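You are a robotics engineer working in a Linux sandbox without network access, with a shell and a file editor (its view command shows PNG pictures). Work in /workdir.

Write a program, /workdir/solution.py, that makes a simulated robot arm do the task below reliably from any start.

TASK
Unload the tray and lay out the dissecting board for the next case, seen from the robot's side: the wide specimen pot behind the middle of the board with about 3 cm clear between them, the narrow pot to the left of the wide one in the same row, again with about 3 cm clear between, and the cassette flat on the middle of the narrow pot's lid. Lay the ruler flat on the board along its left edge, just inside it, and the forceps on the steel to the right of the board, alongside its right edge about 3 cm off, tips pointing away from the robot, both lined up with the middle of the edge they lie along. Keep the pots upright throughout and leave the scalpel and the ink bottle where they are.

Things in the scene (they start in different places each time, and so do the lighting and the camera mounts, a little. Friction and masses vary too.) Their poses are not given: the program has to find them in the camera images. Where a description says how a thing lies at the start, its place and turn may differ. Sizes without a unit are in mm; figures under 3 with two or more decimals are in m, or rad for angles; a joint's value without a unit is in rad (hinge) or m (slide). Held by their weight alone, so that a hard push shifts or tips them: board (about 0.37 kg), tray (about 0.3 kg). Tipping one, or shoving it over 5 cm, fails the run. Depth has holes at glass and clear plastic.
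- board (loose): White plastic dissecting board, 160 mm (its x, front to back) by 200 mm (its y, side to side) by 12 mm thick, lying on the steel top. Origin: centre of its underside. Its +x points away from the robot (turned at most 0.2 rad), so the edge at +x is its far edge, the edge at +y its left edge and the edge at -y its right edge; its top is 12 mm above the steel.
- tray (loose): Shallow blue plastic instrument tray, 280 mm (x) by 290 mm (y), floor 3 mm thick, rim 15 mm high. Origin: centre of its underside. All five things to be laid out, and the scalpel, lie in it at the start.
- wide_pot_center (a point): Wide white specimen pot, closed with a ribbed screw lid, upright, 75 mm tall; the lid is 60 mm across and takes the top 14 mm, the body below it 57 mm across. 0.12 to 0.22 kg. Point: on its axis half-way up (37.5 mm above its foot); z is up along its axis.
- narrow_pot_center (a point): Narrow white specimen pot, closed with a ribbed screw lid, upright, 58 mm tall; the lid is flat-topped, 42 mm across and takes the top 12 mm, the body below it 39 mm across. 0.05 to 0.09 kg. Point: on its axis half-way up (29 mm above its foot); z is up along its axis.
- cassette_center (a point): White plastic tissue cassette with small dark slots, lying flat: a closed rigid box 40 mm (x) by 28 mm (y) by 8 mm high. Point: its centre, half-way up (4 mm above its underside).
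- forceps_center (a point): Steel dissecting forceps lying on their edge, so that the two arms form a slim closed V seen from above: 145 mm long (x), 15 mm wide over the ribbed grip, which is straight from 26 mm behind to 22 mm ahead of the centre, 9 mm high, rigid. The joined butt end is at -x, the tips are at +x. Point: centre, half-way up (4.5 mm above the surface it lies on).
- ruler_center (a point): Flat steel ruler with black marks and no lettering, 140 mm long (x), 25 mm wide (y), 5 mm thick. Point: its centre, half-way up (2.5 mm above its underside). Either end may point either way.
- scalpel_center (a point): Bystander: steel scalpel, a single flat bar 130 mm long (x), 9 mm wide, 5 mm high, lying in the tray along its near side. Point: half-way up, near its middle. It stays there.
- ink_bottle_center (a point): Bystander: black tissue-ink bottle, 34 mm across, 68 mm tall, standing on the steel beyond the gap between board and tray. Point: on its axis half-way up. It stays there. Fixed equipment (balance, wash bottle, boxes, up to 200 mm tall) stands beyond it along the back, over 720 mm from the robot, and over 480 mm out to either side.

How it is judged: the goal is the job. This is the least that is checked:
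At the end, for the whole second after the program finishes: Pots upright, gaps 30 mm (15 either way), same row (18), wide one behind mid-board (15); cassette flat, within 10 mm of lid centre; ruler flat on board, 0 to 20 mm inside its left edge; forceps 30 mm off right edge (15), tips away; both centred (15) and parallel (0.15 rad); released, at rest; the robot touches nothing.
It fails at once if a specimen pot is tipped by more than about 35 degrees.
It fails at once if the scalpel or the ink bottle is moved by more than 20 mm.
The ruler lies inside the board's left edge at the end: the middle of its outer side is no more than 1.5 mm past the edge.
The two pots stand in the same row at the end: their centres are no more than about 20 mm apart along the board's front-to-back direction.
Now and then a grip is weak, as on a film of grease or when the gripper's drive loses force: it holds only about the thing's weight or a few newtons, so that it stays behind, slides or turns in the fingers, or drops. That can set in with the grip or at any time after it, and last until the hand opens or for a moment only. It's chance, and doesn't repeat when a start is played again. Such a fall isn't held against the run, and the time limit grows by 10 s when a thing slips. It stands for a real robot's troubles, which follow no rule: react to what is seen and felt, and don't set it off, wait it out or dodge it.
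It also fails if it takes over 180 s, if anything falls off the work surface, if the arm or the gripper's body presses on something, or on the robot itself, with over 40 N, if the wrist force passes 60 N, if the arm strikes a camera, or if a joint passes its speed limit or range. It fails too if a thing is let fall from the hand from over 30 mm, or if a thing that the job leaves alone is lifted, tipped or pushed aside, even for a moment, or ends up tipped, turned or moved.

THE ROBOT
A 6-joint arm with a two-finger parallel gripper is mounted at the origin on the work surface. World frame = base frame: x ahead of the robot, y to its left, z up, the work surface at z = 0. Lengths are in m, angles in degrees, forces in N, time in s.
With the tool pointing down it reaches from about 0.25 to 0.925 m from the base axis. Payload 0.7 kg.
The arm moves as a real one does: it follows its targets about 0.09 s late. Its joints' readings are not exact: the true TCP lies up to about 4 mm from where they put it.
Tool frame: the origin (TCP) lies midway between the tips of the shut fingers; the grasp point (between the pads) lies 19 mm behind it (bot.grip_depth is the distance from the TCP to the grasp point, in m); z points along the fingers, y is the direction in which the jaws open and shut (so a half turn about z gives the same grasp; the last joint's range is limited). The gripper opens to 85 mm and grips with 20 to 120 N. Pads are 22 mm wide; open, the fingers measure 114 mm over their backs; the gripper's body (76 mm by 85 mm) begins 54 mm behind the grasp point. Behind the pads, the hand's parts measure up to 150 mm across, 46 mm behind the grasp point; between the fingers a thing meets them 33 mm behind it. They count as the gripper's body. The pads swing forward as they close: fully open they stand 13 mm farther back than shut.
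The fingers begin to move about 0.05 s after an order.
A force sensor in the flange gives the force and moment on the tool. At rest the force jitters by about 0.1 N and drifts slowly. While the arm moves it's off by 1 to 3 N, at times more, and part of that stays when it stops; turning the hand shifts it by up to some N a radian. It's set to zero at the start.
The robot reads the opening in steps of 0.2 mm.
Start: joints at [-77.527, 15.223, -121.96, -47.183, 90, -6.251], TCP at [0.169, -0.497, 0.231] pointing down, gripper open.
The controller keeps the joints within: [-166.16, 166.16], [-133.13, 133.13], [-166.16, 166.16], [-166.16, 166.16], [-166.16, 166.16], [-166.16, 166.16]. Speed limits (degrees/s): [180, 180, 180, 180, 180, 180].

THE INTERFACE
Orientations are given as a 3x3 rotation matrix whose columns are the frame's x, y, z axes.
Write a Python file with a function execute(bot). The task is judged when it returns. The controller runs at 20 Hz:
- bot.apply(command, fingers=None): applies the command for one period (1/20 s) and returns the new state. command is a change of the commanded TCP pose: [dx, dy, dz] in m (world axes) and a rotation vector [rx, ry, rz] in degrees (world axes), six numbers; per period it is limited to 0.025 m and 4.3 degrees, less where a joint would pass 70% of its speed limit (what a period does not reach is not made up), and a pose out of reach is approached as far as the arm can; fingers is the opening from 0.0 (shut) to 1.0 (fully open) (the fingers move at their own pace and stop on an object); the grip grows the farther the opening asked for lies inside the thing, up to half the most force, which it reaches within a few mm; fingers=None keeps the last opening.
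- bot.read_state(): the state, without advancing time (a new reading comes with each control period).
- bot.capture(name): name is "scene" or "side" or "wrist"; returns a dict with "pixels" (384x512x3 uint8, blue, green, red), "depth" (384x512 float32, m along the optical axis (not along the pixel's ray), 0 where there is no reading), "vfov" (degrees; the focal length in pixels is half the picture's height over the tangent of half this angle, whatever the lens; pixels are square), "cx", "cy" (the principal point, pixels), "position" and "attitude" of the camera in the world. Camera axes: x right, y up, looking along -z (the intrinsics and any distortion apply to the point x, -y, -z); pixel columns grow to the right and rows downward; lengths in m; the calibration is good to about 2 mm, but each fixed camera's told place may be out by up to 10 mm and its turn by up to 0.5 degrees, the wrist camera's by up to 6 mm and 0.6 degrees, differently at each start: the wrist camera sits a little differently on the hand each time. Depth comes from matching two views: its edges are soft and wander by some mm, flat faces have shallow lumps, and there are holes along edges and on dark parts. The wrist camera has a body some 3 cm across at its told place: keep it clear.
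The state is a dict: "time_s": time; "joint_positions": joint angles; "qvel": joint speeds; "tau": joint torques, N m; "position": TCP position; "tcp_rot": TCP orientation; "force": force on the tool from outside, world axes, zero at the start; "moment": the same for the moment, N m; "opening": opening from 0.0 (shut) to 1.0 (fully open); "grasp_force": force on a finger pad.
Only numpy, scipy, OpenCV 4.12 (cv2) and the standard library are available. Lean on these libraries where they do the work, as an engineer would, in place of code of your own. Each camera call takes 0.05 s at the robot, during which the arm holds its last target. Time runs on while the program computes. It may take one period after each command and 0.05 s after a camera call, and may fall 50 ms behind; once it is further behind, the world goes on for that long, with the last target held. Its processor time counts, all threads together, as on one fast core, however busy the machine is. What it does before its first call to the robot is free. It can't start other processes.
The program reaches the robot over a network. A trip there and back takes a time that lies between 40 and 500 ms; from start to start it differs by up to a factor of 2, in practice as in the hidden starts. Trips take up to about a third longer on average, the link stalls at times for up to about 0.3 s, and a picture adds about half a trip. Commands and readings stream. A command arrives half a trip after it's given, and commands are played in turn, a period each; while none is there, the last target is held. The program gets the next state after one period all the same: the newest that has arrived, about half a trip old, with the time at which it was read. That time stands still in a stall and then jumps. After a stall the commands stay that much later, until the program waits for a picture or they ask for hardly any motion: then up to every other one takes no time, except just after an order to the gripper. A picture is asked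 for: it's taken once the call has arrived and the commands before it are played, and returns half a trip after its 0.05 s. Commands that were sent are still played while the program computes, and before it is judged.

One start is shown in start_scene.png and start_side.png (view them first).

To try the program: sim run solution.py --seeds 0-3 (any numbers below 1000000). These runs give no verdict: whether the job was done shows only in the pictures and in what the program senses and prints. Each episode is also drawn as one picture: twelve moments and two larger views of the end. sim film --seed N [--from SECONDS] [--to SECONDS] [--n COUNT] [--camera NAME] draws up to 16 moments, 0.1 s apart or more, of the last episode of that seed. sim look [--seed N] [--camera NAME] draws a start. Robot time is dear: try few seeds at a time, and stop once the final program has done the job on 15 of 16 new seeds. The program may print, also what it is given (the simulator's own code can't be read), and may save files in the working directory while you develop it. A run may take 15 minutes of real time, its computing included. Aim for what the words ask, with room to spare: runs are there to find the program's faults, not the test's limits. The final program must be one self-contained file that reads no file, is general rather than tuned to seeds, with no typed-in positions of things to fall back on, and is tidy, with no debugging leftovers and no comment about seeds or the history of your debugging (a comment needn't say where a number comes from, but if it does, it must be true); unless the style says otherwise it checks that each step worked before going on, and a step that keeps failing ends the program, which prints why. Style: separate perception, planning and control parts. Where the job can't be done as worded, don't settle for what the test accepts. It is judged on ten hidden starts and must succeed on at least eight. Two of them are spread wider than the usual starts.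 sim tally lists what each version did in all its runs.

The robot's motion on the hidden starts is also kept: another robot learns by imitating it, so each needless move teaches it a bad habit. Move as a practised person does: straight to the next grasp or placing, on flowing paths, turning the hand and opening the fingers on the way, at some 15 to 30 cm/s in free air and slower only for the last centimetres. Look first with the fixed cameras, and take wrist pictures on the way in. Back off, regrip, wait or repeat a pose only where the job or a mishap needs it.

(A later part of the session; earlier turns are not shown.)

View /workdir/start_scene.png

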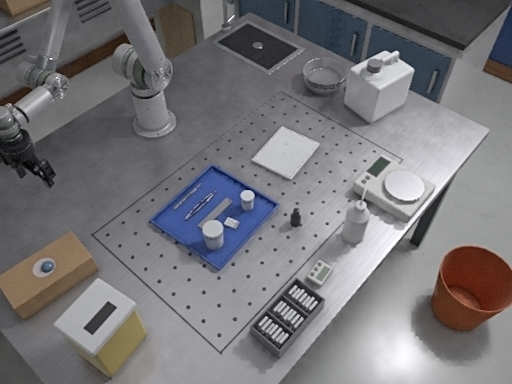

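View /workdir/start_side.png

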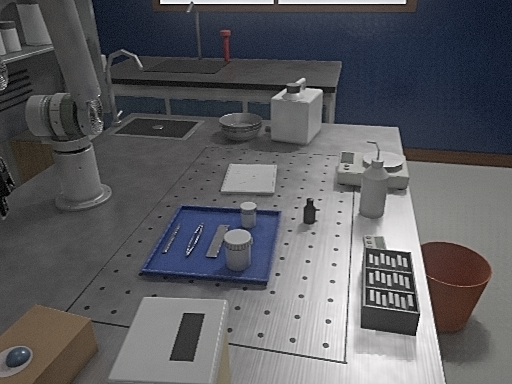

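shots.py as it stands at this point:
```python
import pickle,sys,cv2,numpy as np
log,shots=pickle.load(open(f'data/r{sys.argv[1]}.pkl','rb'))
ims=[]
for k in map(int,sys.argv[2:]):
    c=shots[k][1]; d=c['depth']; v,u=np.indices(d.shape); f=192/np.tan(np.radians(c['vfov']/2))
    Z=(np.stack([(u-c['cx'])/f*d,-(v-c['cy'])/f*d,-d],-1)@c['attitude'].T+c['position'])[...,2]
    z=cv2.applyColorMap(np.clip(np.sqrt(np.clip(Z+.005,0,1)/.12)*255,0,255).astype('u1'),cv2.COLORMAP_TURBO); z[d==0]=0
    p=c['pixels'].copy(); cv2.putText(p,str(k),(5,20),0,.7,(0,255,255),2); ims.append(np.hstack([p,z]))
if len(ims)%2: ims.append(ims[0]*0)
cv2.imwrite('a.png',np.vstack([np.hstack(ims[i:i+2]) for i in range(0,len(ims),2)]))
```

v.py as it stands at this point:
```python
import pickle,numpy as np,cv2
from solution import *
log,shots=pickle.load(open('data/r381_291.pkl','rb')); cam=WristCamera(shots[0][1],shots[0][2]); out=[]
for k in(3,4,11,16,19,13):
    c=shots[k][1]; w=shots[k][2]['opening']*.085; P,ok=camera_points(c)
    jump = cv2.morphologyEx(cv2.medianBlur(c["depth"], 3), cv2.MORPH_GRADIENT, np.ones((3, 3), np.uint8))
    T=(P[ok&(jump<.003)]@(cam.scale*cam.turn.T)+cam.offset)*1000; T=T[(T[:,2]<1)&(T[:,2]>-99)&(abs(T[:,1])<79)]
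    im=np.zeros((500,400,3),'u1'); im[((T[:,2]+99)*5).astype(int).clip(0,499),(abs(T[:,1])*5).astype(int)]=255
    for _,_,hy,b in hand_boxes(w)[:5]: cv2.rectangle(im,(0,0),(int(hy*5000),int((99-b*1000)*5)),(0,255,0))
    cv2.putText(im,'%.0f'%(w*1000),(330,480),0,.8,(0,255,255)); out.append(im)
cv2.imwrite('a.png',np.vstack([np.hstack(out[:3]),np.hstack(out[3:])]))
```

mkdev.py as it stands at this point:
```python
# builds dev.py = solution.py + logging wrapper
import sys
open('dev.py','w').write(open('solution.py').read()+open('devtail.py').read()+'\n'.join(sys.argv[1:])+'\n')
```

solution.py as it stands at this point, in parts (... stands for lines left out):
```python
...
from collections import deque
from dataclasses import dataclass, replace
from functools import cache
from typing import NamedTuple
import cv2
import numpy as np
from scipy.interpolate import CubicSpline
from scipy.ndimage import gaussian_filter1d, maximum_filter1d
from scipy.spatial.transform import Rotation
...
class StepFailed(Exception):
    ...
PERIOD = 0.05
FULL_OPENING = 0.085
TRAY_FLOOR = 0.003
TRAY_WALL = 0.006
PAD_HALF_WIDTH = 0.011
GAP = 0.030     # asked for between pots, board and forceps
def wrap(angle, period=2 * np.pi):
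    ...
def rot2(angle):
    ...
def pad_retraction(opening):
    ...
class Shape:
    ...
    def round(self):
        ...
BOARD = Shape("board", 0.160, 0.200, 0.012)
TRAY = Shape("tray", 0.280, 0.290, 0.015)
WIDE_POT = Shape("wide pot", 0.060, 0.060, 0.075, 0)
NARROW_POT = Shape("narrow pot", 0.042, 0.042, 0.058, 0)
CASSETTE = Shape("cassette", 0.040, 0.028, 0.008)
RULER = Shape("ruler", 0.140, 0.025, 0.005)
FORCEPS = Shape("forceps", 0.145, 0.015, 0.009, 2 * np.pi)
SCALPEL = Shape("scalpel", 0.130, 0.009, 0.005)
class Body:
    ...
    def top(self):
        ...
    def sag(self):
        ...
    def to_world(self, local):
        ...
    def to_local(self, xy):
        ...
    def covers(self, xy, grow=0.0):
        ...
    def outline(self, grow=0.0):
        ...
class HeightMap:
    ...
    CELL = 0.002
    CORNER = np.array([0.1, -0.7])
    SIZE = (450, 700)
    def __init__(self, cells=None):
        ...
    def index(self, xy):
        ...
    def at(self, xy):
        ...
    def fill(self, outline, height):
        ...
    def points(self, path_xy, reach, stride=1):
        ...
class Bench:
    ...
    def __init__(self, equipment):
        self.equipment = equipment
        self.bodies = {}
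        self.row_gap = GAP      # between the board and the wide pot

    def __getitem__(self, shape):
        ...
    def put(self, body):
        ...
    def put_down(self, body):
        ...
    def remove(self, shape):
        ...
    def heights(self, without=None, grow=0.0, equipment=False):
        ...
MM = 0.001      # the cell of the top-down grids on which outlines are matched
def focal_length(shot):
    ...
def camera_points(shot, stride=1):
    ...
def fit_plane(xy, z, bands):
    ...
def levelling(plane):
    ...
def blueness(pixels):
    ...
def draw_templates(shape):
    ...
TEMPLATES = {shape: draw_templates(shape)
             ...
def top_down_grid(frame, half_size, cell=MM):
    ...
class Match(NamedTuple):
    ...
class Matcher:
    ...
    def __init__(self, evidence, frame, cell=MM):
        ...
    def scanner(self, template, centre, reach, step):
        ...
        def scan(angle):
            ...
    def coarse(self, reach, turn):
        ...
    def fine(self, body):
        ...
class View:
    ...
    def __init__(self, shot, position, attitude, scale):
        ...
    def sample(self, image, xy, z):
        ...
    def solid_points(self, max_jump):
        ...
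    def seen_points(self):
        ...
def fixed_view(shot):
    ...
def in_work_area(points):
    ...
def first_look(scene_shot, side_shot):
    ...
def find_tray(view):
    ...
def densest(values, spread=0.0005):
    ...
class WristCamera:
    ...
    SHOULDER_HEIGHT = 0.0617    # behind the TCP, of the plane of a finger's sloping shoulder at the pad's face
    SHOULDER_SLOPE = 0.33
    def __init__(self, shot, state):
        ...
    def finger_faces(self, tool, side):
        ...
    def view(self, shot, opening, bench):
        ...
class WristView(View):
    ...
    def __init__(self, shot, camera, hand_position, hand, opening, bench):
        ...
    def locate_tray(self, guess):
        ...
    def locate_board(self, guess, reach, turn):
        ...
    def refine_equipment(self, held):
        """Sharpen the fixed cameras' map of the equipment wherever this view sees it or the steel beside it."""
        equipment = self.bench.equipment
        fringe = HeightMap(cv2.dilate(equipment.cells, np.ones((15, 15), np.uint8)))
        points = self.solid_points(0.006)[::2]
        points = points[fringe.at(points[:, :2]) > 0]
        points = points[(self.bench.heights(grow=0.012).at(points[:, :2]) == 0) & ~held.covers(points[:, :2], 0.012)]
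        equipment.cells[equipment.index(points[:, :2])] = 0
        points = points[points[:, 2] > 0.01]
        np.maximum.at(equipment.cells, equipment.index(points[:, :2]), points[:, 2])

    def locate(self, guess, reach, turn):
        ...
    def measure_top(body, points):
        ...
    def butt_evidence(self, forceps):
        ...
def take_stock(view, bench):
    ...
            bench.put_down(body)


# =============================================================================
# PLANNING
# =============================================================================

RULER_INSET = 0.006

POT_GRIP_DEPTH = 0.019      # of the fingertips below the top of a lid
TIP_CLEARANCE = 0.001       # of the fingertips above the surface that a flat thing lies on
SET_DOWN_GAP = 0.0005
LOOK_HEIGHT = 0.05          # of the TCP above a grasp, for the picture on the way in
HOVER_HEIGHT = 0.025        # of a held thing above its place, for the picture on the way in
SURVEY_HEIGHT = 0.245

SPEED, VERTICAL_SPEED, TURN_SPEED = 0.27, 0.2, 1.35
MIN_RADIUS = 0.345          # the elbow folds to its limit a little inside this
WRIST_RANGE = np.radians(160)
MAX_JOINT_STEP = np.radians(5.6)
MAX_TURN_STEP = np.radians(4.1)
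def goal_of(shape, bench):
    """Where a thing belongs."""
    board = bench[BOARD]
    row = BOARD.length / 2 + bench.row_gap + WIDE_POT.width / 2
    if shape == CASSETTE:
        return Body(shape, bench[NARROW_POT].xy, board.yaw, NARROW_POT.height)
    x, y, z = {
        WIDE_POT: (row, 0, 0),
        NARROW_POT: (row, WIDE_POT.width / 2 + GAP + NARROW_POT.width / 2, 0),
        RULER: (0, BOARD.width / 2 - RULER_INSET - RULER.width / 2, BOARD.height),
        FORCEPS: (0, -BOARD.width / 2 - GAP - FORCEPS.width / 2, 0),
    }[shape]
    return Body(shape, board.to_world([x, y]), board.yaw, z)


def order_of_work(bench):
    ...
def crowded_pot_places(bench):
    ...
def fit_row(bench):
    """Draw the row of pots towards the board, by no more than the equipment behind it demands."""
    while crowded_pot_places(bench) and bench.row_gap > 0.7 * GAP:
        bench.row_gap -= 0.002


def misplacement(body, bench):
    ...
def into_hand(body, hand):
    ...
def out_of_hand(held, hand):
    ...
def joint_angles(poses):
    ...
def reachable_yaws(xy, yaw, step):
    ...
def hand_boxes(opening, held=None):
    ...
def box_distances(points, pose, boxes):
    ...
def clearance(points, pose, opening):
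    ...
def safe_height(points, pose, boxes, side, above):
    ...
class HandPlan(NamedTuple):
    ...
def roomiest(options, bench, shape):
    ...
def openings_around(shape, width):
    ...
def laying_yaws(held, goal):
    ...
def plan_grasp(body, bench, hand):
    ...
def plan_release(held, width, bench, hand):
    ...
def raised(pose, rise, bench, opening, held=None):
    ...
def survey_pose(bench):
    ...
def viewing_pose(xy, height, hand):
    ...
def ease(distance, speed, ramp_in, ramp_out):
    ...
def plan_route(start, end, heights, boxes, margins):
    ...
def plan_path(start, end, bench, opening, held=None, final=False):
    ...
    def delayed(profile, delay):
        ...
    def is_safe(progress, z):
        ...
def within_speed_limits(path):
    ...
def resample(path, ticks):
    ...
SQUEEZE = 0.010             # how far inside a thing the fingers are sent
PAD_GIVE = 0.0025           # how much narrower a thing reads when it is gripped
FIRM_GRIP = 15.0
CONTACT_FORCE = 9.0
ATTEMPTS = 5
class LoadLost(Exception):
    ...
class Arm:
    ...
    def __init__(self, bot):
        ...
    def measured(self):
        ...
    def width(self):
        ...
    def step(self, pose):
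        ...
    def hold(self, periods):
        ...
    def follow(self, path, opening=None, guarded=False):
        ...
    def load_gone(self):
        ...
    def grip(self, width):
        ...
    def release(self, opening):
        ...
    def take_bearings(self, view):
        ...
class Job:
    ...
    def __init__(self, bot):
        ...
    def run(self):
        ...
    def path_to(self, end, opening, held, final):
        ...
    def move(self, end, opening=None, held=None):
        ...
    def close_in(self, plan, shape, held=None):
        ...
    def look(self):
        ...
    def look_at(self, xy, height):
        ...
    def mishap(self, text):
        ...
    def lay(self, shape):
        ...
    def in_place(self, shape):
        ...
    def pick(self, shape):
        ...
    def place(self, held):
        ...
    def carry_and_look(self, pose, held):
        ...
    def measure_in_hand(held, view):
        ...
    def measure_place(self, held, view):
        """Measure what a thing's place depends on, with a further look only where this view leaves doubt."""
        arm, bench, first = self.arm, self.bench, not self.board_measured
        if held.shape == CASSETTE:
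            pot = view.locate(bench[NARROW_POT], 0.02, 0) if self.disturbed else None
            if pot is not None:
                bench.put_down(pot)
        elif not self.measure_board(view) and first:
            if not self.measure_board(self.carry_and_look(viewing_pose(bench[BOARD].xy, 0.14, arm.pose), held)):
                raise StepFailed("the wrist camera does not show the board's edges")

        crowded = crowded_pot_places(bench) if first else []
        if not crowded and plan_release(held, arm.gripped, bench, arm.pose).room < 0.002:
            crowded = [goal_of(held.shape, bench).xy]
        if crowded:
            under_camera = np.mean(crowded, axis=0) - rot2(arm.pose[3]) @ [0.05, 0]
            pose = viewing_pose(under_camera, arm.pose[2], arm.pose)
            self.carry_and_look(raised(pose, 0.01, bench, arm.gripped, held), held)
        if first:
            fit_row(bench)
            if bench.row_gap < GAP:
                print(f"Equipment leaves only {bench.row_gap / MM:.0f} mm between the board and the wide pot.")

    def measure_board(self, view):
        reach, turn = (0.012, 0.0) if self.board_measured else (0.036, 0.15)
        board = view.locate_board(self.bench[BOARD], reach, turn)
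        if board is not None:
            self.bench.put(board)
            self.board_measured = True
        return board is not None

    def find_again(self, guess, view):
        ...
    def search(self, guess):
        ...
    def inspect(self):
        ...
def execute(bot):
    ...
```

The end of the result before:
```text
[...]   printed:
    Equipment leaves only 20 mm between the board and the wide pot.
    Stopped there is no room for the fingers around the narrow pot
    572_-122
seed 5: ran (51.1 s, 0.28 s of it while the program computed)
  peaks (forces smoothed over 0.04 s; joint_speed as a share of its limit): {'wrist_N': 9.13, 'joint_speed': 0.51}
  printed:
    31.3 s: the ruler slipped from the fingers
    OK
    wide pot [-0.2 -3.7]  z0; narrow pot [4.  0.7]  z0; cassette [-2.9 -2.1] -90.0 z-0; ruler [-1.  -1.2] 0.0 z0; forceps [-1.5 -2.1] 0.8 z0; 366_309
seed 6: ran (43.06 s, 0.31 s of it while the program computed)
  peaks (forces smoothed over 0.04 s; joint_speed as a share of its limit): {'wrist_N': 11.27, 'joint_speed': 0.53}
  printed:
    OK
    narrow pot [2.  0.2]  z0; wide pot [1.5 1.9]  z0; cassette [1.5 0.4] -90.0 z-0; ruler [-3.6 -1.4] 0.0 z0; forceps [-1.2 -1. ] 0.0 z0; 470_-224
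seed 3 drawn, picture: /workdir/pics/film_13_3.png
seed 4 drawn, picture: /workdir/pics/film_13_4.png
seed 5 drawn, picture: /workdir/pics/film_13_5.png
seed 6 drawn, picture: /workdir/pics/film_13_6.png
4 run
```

```bash
cd /workdir; cat data/r572_-122.txt; python3 shots.py 572_-122 4 5; cp a.png b.png; cat > v.py <<'E'
import pickle,numpy as np,cv2
from solution import *
def pic(pts,c,col,im):
    ij=((c+.12-pts[:,:2])*3000).astype(int); m=(ij>=0).all(1)&(ij<720).all(1); im[ij[m,0],ij[m,1]]=col
log,shots=pickle.load(open('data/r572_-122.pkl','rb')); cam=WristCamera(shots[0][1],shots[0][2])
b=first_look(shots[1][1],shots[2][1]); c=np.array([.72,.2]); b.put(cam.view(shots[4][1],.042,b).locate_board(b[BOARD],.036,.15))
for k in(4,5):
    v=cam.view(shots[k][1],.042,b); v.refine_equipment(Body(NARROW_POT,v.hand[:2]))
im=np.zeros((720,720,3),'u1'); pic(b.equipment.points(c[None],.2),c,(120,120,120),im); im=cv2.dilate(im,np.ones((4,4)))
p=v.solid_points(.006); pic(p[p[:,2]<.008],c,(0,90,0),im);pic(p[p[:,2]>.008],c,(255,255,0),im)
for B in(b[BOARD],goal_of(NARROW_POT,b),goal_of(WIDE_POT,b)): cv2.polylines(im,[((c+.12-B.outline())*3000).astype('i4')[:,::-1].copy()],True,(255,255,255))
q=p[(p[:,2]>.008)&(p[:,0]>.72)&(p[:,1]>.17)&(p[:,1]<.26)&(p[:,2]<.06)]; print(np.percentile(q[:,0],[1,5,50]),np.percentile(q[:,2],[50,95]),goal_of(NARROW_POT,b))
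B=cv2.imread('b.png'); o=np.zeros((1104,2048,3),'u1'); o[:384]=B; o[384:,:720]=im; cv2.imwrite('a.png',o)
E
python3 v.py
```

View /workdir/a.png

```text
3.12 #2 move True 55 [ 617. -131.  245.] -96 zmax 245
3.12 #3 locate wide pot (628.5,-190.3) yaw 85.3 z 2.4 sag 0.0 d=[ 56.2 -67.3] dz=-0.6 dyaw=0.0 herr=0.58 
3.12 #3 locate narrow pot (638.5,-111.7) yaw 85.3 z 2.5 sag 0.0 d=[66.2 11.3] dz=-0.5 dyaw=0.0 herr=0.58 
3.12 #3 locate ruler (511.4,-115.1) yaw 82.0 z 3.1 sag 0.0 d=[-61.    7.8] dz=0.1 dyaw=-3.3 herr=0.58 
3.12 #3 locate cassette (654.8,-39.5) yaw 42.3 z 3.1 sag 0.0 d=[82.4 83.4] dz=0.1 dyaw=-43.0 herr=0.58 
3.12 #3 locate scalpel (454.2,-112.2) yaw 87.9 z 2.6 sag 0.0 d=[-8.5  1.7] dz=-0.4 dyaw=2.6 herr=0.58 
3.12 #3 locate forceps (572.1,-119.3) yaw 85.3 z 0.8 sag 0.0 d=[-0.2  3.7] dz=-2.2 dyaw=0.0 herr=0.58 butt 0.38
5.22 #3 move True 37 [ 639. -112.   40.] -96 zmax 244
5.57 #3 grip True 39.7 F 59.8 track [1.  0.4 0. ]
7.62 #3 move True 42 [699. 124.  64.] -99 zmax 127
7.62 #4 locate narrow pot (699.9,122.4) yaw 82.2 z 24.8 sag 0.0 d=[-0.2 -0.8] dz=-1.2 dyaw=0.0 herr=-0.22 
7.62 #4 board board (572.9,185.7) yaw -8.6 z 0.0 sag 0.0
9.18 #4 move True 28 [725. 254. 108.] -99 zmax 121
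[0.73107976 0.73932052 0.80249065] [0.0493916  0.05102763] Body(shape=Shape(name='narrow pot', length=0.042, width=0.042, height=0.058, symmetry=0), xy=array([0.72343969, 0.24487614]), yaw=-0.15, z=0, slope=(0.0, 0.0))
```

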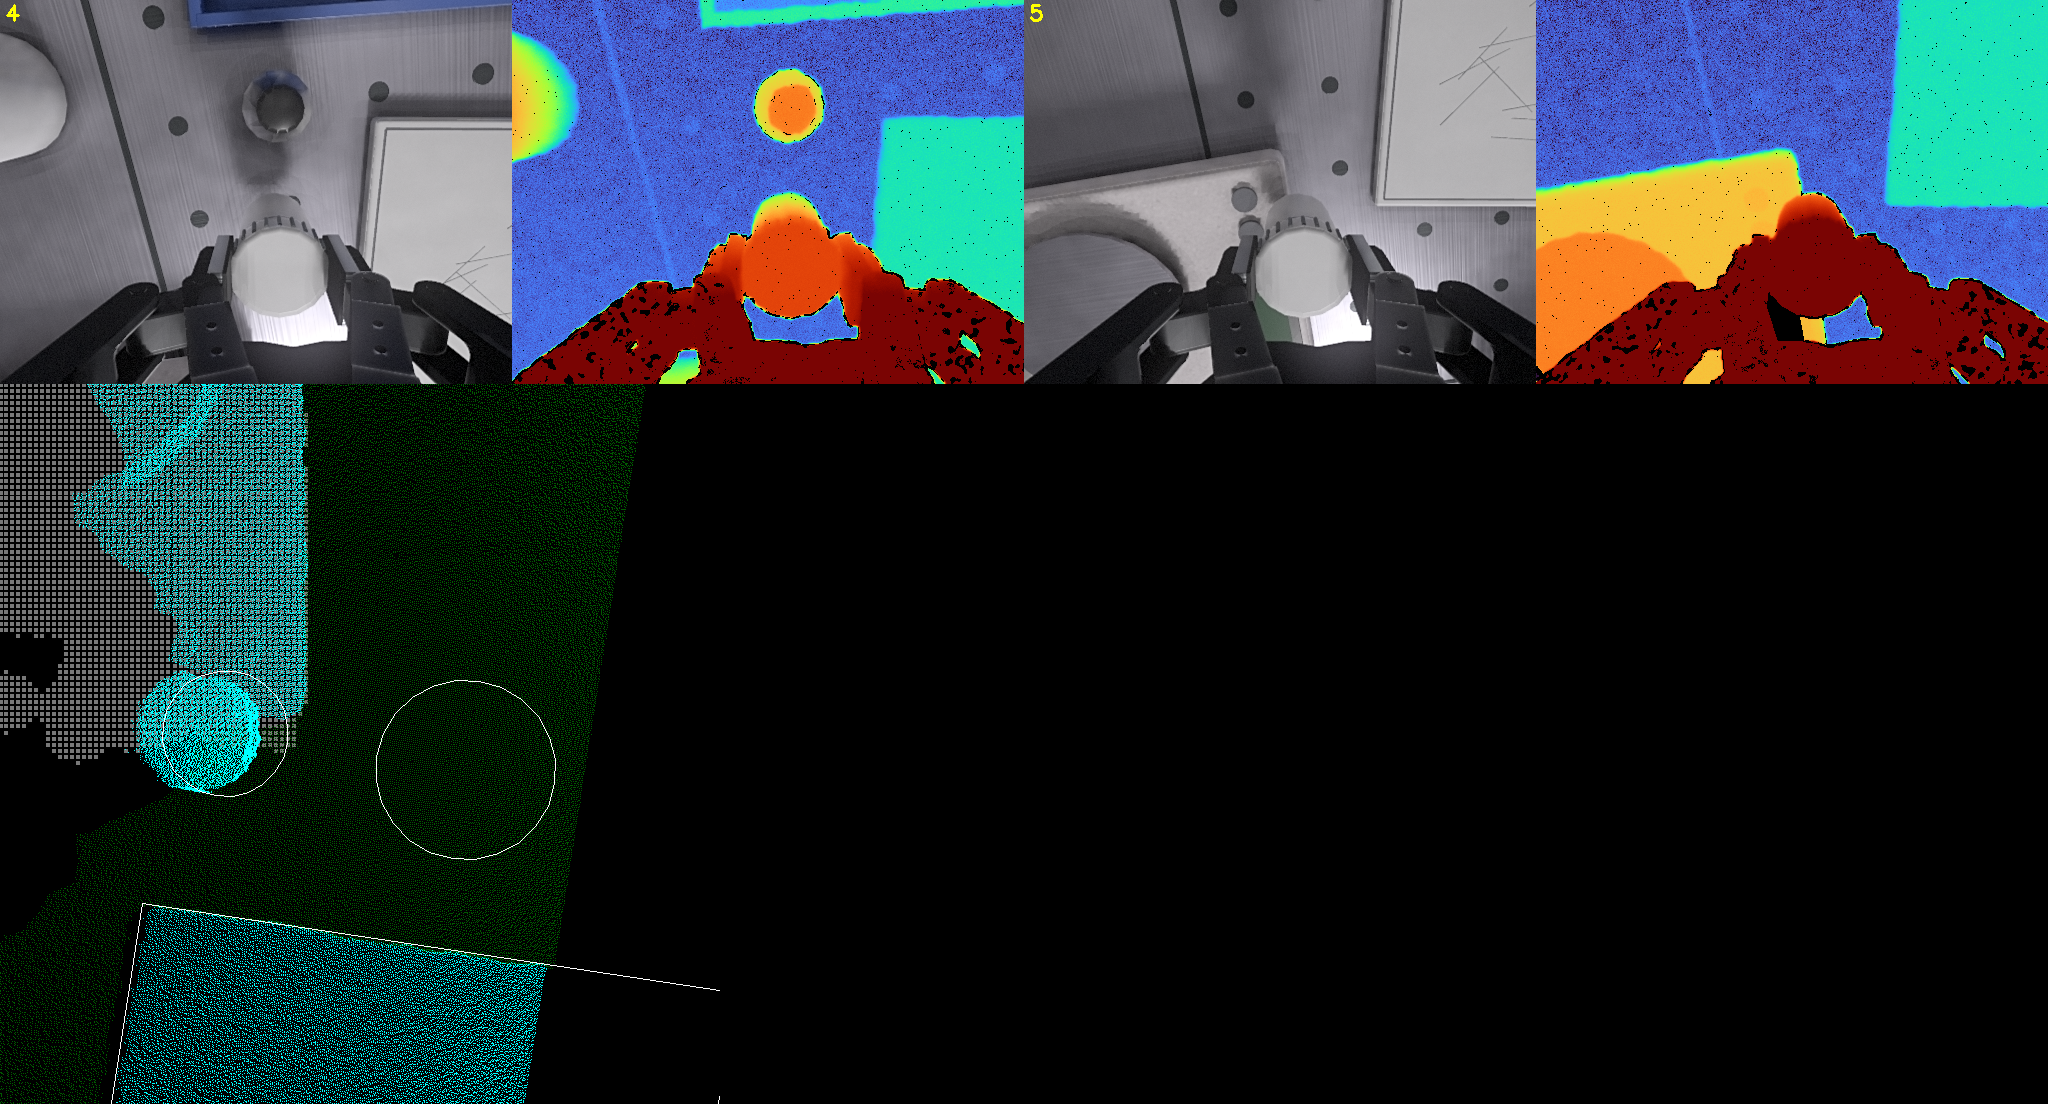

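```bash
cd /workdir; python3 - <<'E'
s=open('solution.py').read()
def rep(a,b):
    global s
    assert s.count(a)==1,(s.count(a),a); s=s.replace(a,b)
rep('''        self.row_gap = GAP      # between the board and the wide pot
''','''        self.row_pull = 0.0     # how far equipment forces the pots towards the board
''')
rep("row = BOARD.length / 2 + bench.row_gap +","row = BOARD.length / 2 + GAP +")
rep("WIDE_POT: (row, 0, 0),","WIDE_POT: (row - bench.row_pull / 2, 0, 0),")
rep("NARROW_POT: (row, WIDE","NARROW_POT: (row - bench.row_pull, WIDE")
rep('''    """Draw the row of pots towards the board, by no more than the equipment behind it demands."""
    while crowded_pot_places(bench) and bench.row_gap > 0.7 * GAP:
        bench.row_gap -= 0.002
''','''    """Draw the pots towards the board by no more than the equipment behind them demands.

    The wide pot goes half as far as the narrow one, which at most brings their near sides about flush.
    """
    while crowded_pot_places(bench) and bench.row_pull < MAX_ROW_PULL:
        bench.row_pull += MM
''')
rep("RULER_INSET = 0.006\n","RULER_INSET = 0.006\nMAX_ROW_PULL = 0.022\n")
rep('''        points = points[(self.bench.heights(grow=0.012).at(points[:, :2]) == 0) & ~held.covers(points[:, :2], 0.012)]
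''','''        on_load = held.covers(points[:, :2], 0.012) & (points[:, 2] > held.z - held.sag - 0.01)
        points = points[(self.bench.heights(grow=0.012).at(points[:, :2]) == 0) & ~on_load]
''')
a=s.index("        crowded = crowded_pot_places(bench) if first"); b=s.index("    def measure_board(self, view):")
s=s[:a]+'''        crowded = crowded_pot_places(bench) if first else []
        if not crowded and plan_release(held, arm.gripped, bench, arm.pose).room < 0.002:
            crowded = [goal_of(held.shape, bench).xy]
        if crowded:
            behind_camera = crowded[-1] - rot2(arm.pose[3]) @ [0.05, 0]
            pose = viewing_pose(behind_camera, arm.pose[2], arm.pose)
            self.carry_and_look(raised(pose, 0.01, bench, arm.gripped, held), held)
        if first:
            fit_row(bench)
            if bench.row_pull > 0:
                print(f"Equipment stands in the pots' row: the narrow pot goes {bench.row_pull / MM:.0f} mm and"
                      f" the wide pot {bench.row_pull / 2 / MM:.0f} mm nearer the board than asked.")

'''+s[b:]
open('solution.py','w').write(s)
E
python3 mkdev.py; sim run dev.py --seeds 4; cat data/r572_-122.txt | head -32
```

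```text
seed 4: ran (49.41 s, 0.23 s of it while the program computed)
  peaks (forces smoothed over 0.04 s; joint_speed as a share of its limit): {'wrist_N': 6.85, 'joint_speed': 0.48}
  printed:
    Equipment stands in the pots' row: the narrow pot goes 22 mm and the wide pot 11 mm nearer the board than asked.
    OK
    narrow pot [-1.2  0.4]  z0; wide pot [-1.3 -3.3]  z0; cassette [-1.  -3.5] 89.3 z-0; ruler [ 0.5 -2. ] -0.7 z0; forceps [-1.4 -0.9] -0.7 z0; 572_-122
seed 4 drawn, picture: /workdir/pics/film_14_4.png
1 run
3.12 #2 move True 55 [ 617. -131.  245.] -96 zmax 245
3.12 #3 locate wide pot (628.5,-190.3) yaw 85.3 z 2.4 sag 0.0 d=[ 56.2 -67.3] dz=-0.6 dyaw=0.0 herr=0.58 
3.12 #3 locate narrow pot (638.5,-111.7) yaw 85.3 z 2.5 sag 0.0 d=[66.2 11.3] dz=-0.5 dyaw=0.0 herr=0.58 
3.12 #3 locate ruler (511.4,-115.1) yaw 82.0 z 3.1 sag 0.0 d=[-61.    7.8] dz=0.1 dyaw=-3.3 herr=0.58 
3.12 #3 locate cassette (654.8,-39.5) yaw 42.3 z 3.1 sag 0.0 d=[82.4 83.4] dz=0.1 dyaw=-43.0 herr=0.58 
3.12 #3 locate scalpel (454.2,-112.2) yaw 87.9 z 2.6 sag 0.0 d=[-8.5  1.7] dz=-0.4 dyaw=2.6 herr=0.58 
3.12 #3 locate forceps (572.1,-119.3) yaw 85.3 z 0.8 sag 0.0 d=[-0.2  3.7] dz=-2.2 dyaw=0.0 herr=0.58 butt 0.38
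5.19 #3 move True 37 [ 639. -112.   40.] -96 zmax 244
5.54 #3 grip True 39.7 F 59.8 track [1.  0.4 0. ]
7.59 #3 move True 42 [699. 124.  64.] -99 zmax 127
7.59 #4 locate narrow pot (699.9,122.4) yaw 82.2 z 24.8 sag 0.0 d=[-0.2 -0.8] dz=-1.2 dyaw=0.0 herr=-0.21 
7.59 #4 board board (572.9,185.7) yaw -8.6 z 0.0 sag 0.0
9.24 #4 move True 31 [731. 294. 108.] -99 zmax 121
12.04 #5 move True 54 [701. 248.  39.] 6 zmax 108
12.24 #5 release F [ 0. -0.  1.  0. -0.  4.  3.  2. -0. -0.] track [ 0.4 -0.3 -0.2]
12.24 #6 locate narrow pot (701.5,248.1) yaw 187.2 z -0.4 sag 0.0 d=[-0.2 -0. ] dz=-0.4 dyaw=0.0 herr=-0.38 
15.44 #6 move True 62 [ 629. -190.   54.] 6 zmax 92
15.79 #6 grip True 57.8 F 64.1 track [ 1.1 -0.8  0. ]
18.39 #6 move True 53 [700. 166.  76.] 81 zmax 91
18.39 #7 locate wide pot (699.3,166.9) yaw 160.1 z 25.0 sag 0.0 d=[1.  2.6] dz=-0.3 dyaw=0.0 herr=-0.20 
18.39 #7 board board (572.1,186.9) yaw -10.0 z 0.0 sag 0.0
19.34 #7 move True 17 [698. 162.  51.] 80 zmax 76
19.54 #7 release F [0. 1. 1. 1. 0. 1. 2. 1. 3. 2.] track [ 0.4 -0.1 -0.7]
19.54 #8 locate wide pot (699.1,164.1) yaw 158.8 z -0.5 sag 0.0 d=[-0.  -0.3] dz=-0.5 dyaw=0.0 herr=-0.27 
21.39 #8 move True 35 [655. -39.  54.] 42 zmax 89
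21.39 #9 locate cassette (655.9,-37.1) yaw 42.3 z 3.1 sag 0.0 d=[1.2 2.4] dz=0.1 dyaw=0.0 herr=-0.15 
22.54 #9 move True 21 [656. -37.   4.] 42 zmax 53
22.84 #9 grip True 25.8 F 61.2 track [ 0.7 -0.4  0. ]
24.84 #9 move True 41 [701. 248.  84.] 80 zmax 100
24.84 #10 locate cassette (701.2,248.5) yaw 82.8 z 82.6 sag 0.0 d=[0.8 1.2] dz=-0.2 dyaw=2.9 herr=-0.24 
25.79 #10 move True 17 [701. 247.  59.] 77 zmax 84
25.99 #10 release F [ 0. -0. -1.  1.  0.  0.  0.  1.  1.  1.] track [ 0.   0.5 -0.4]
```

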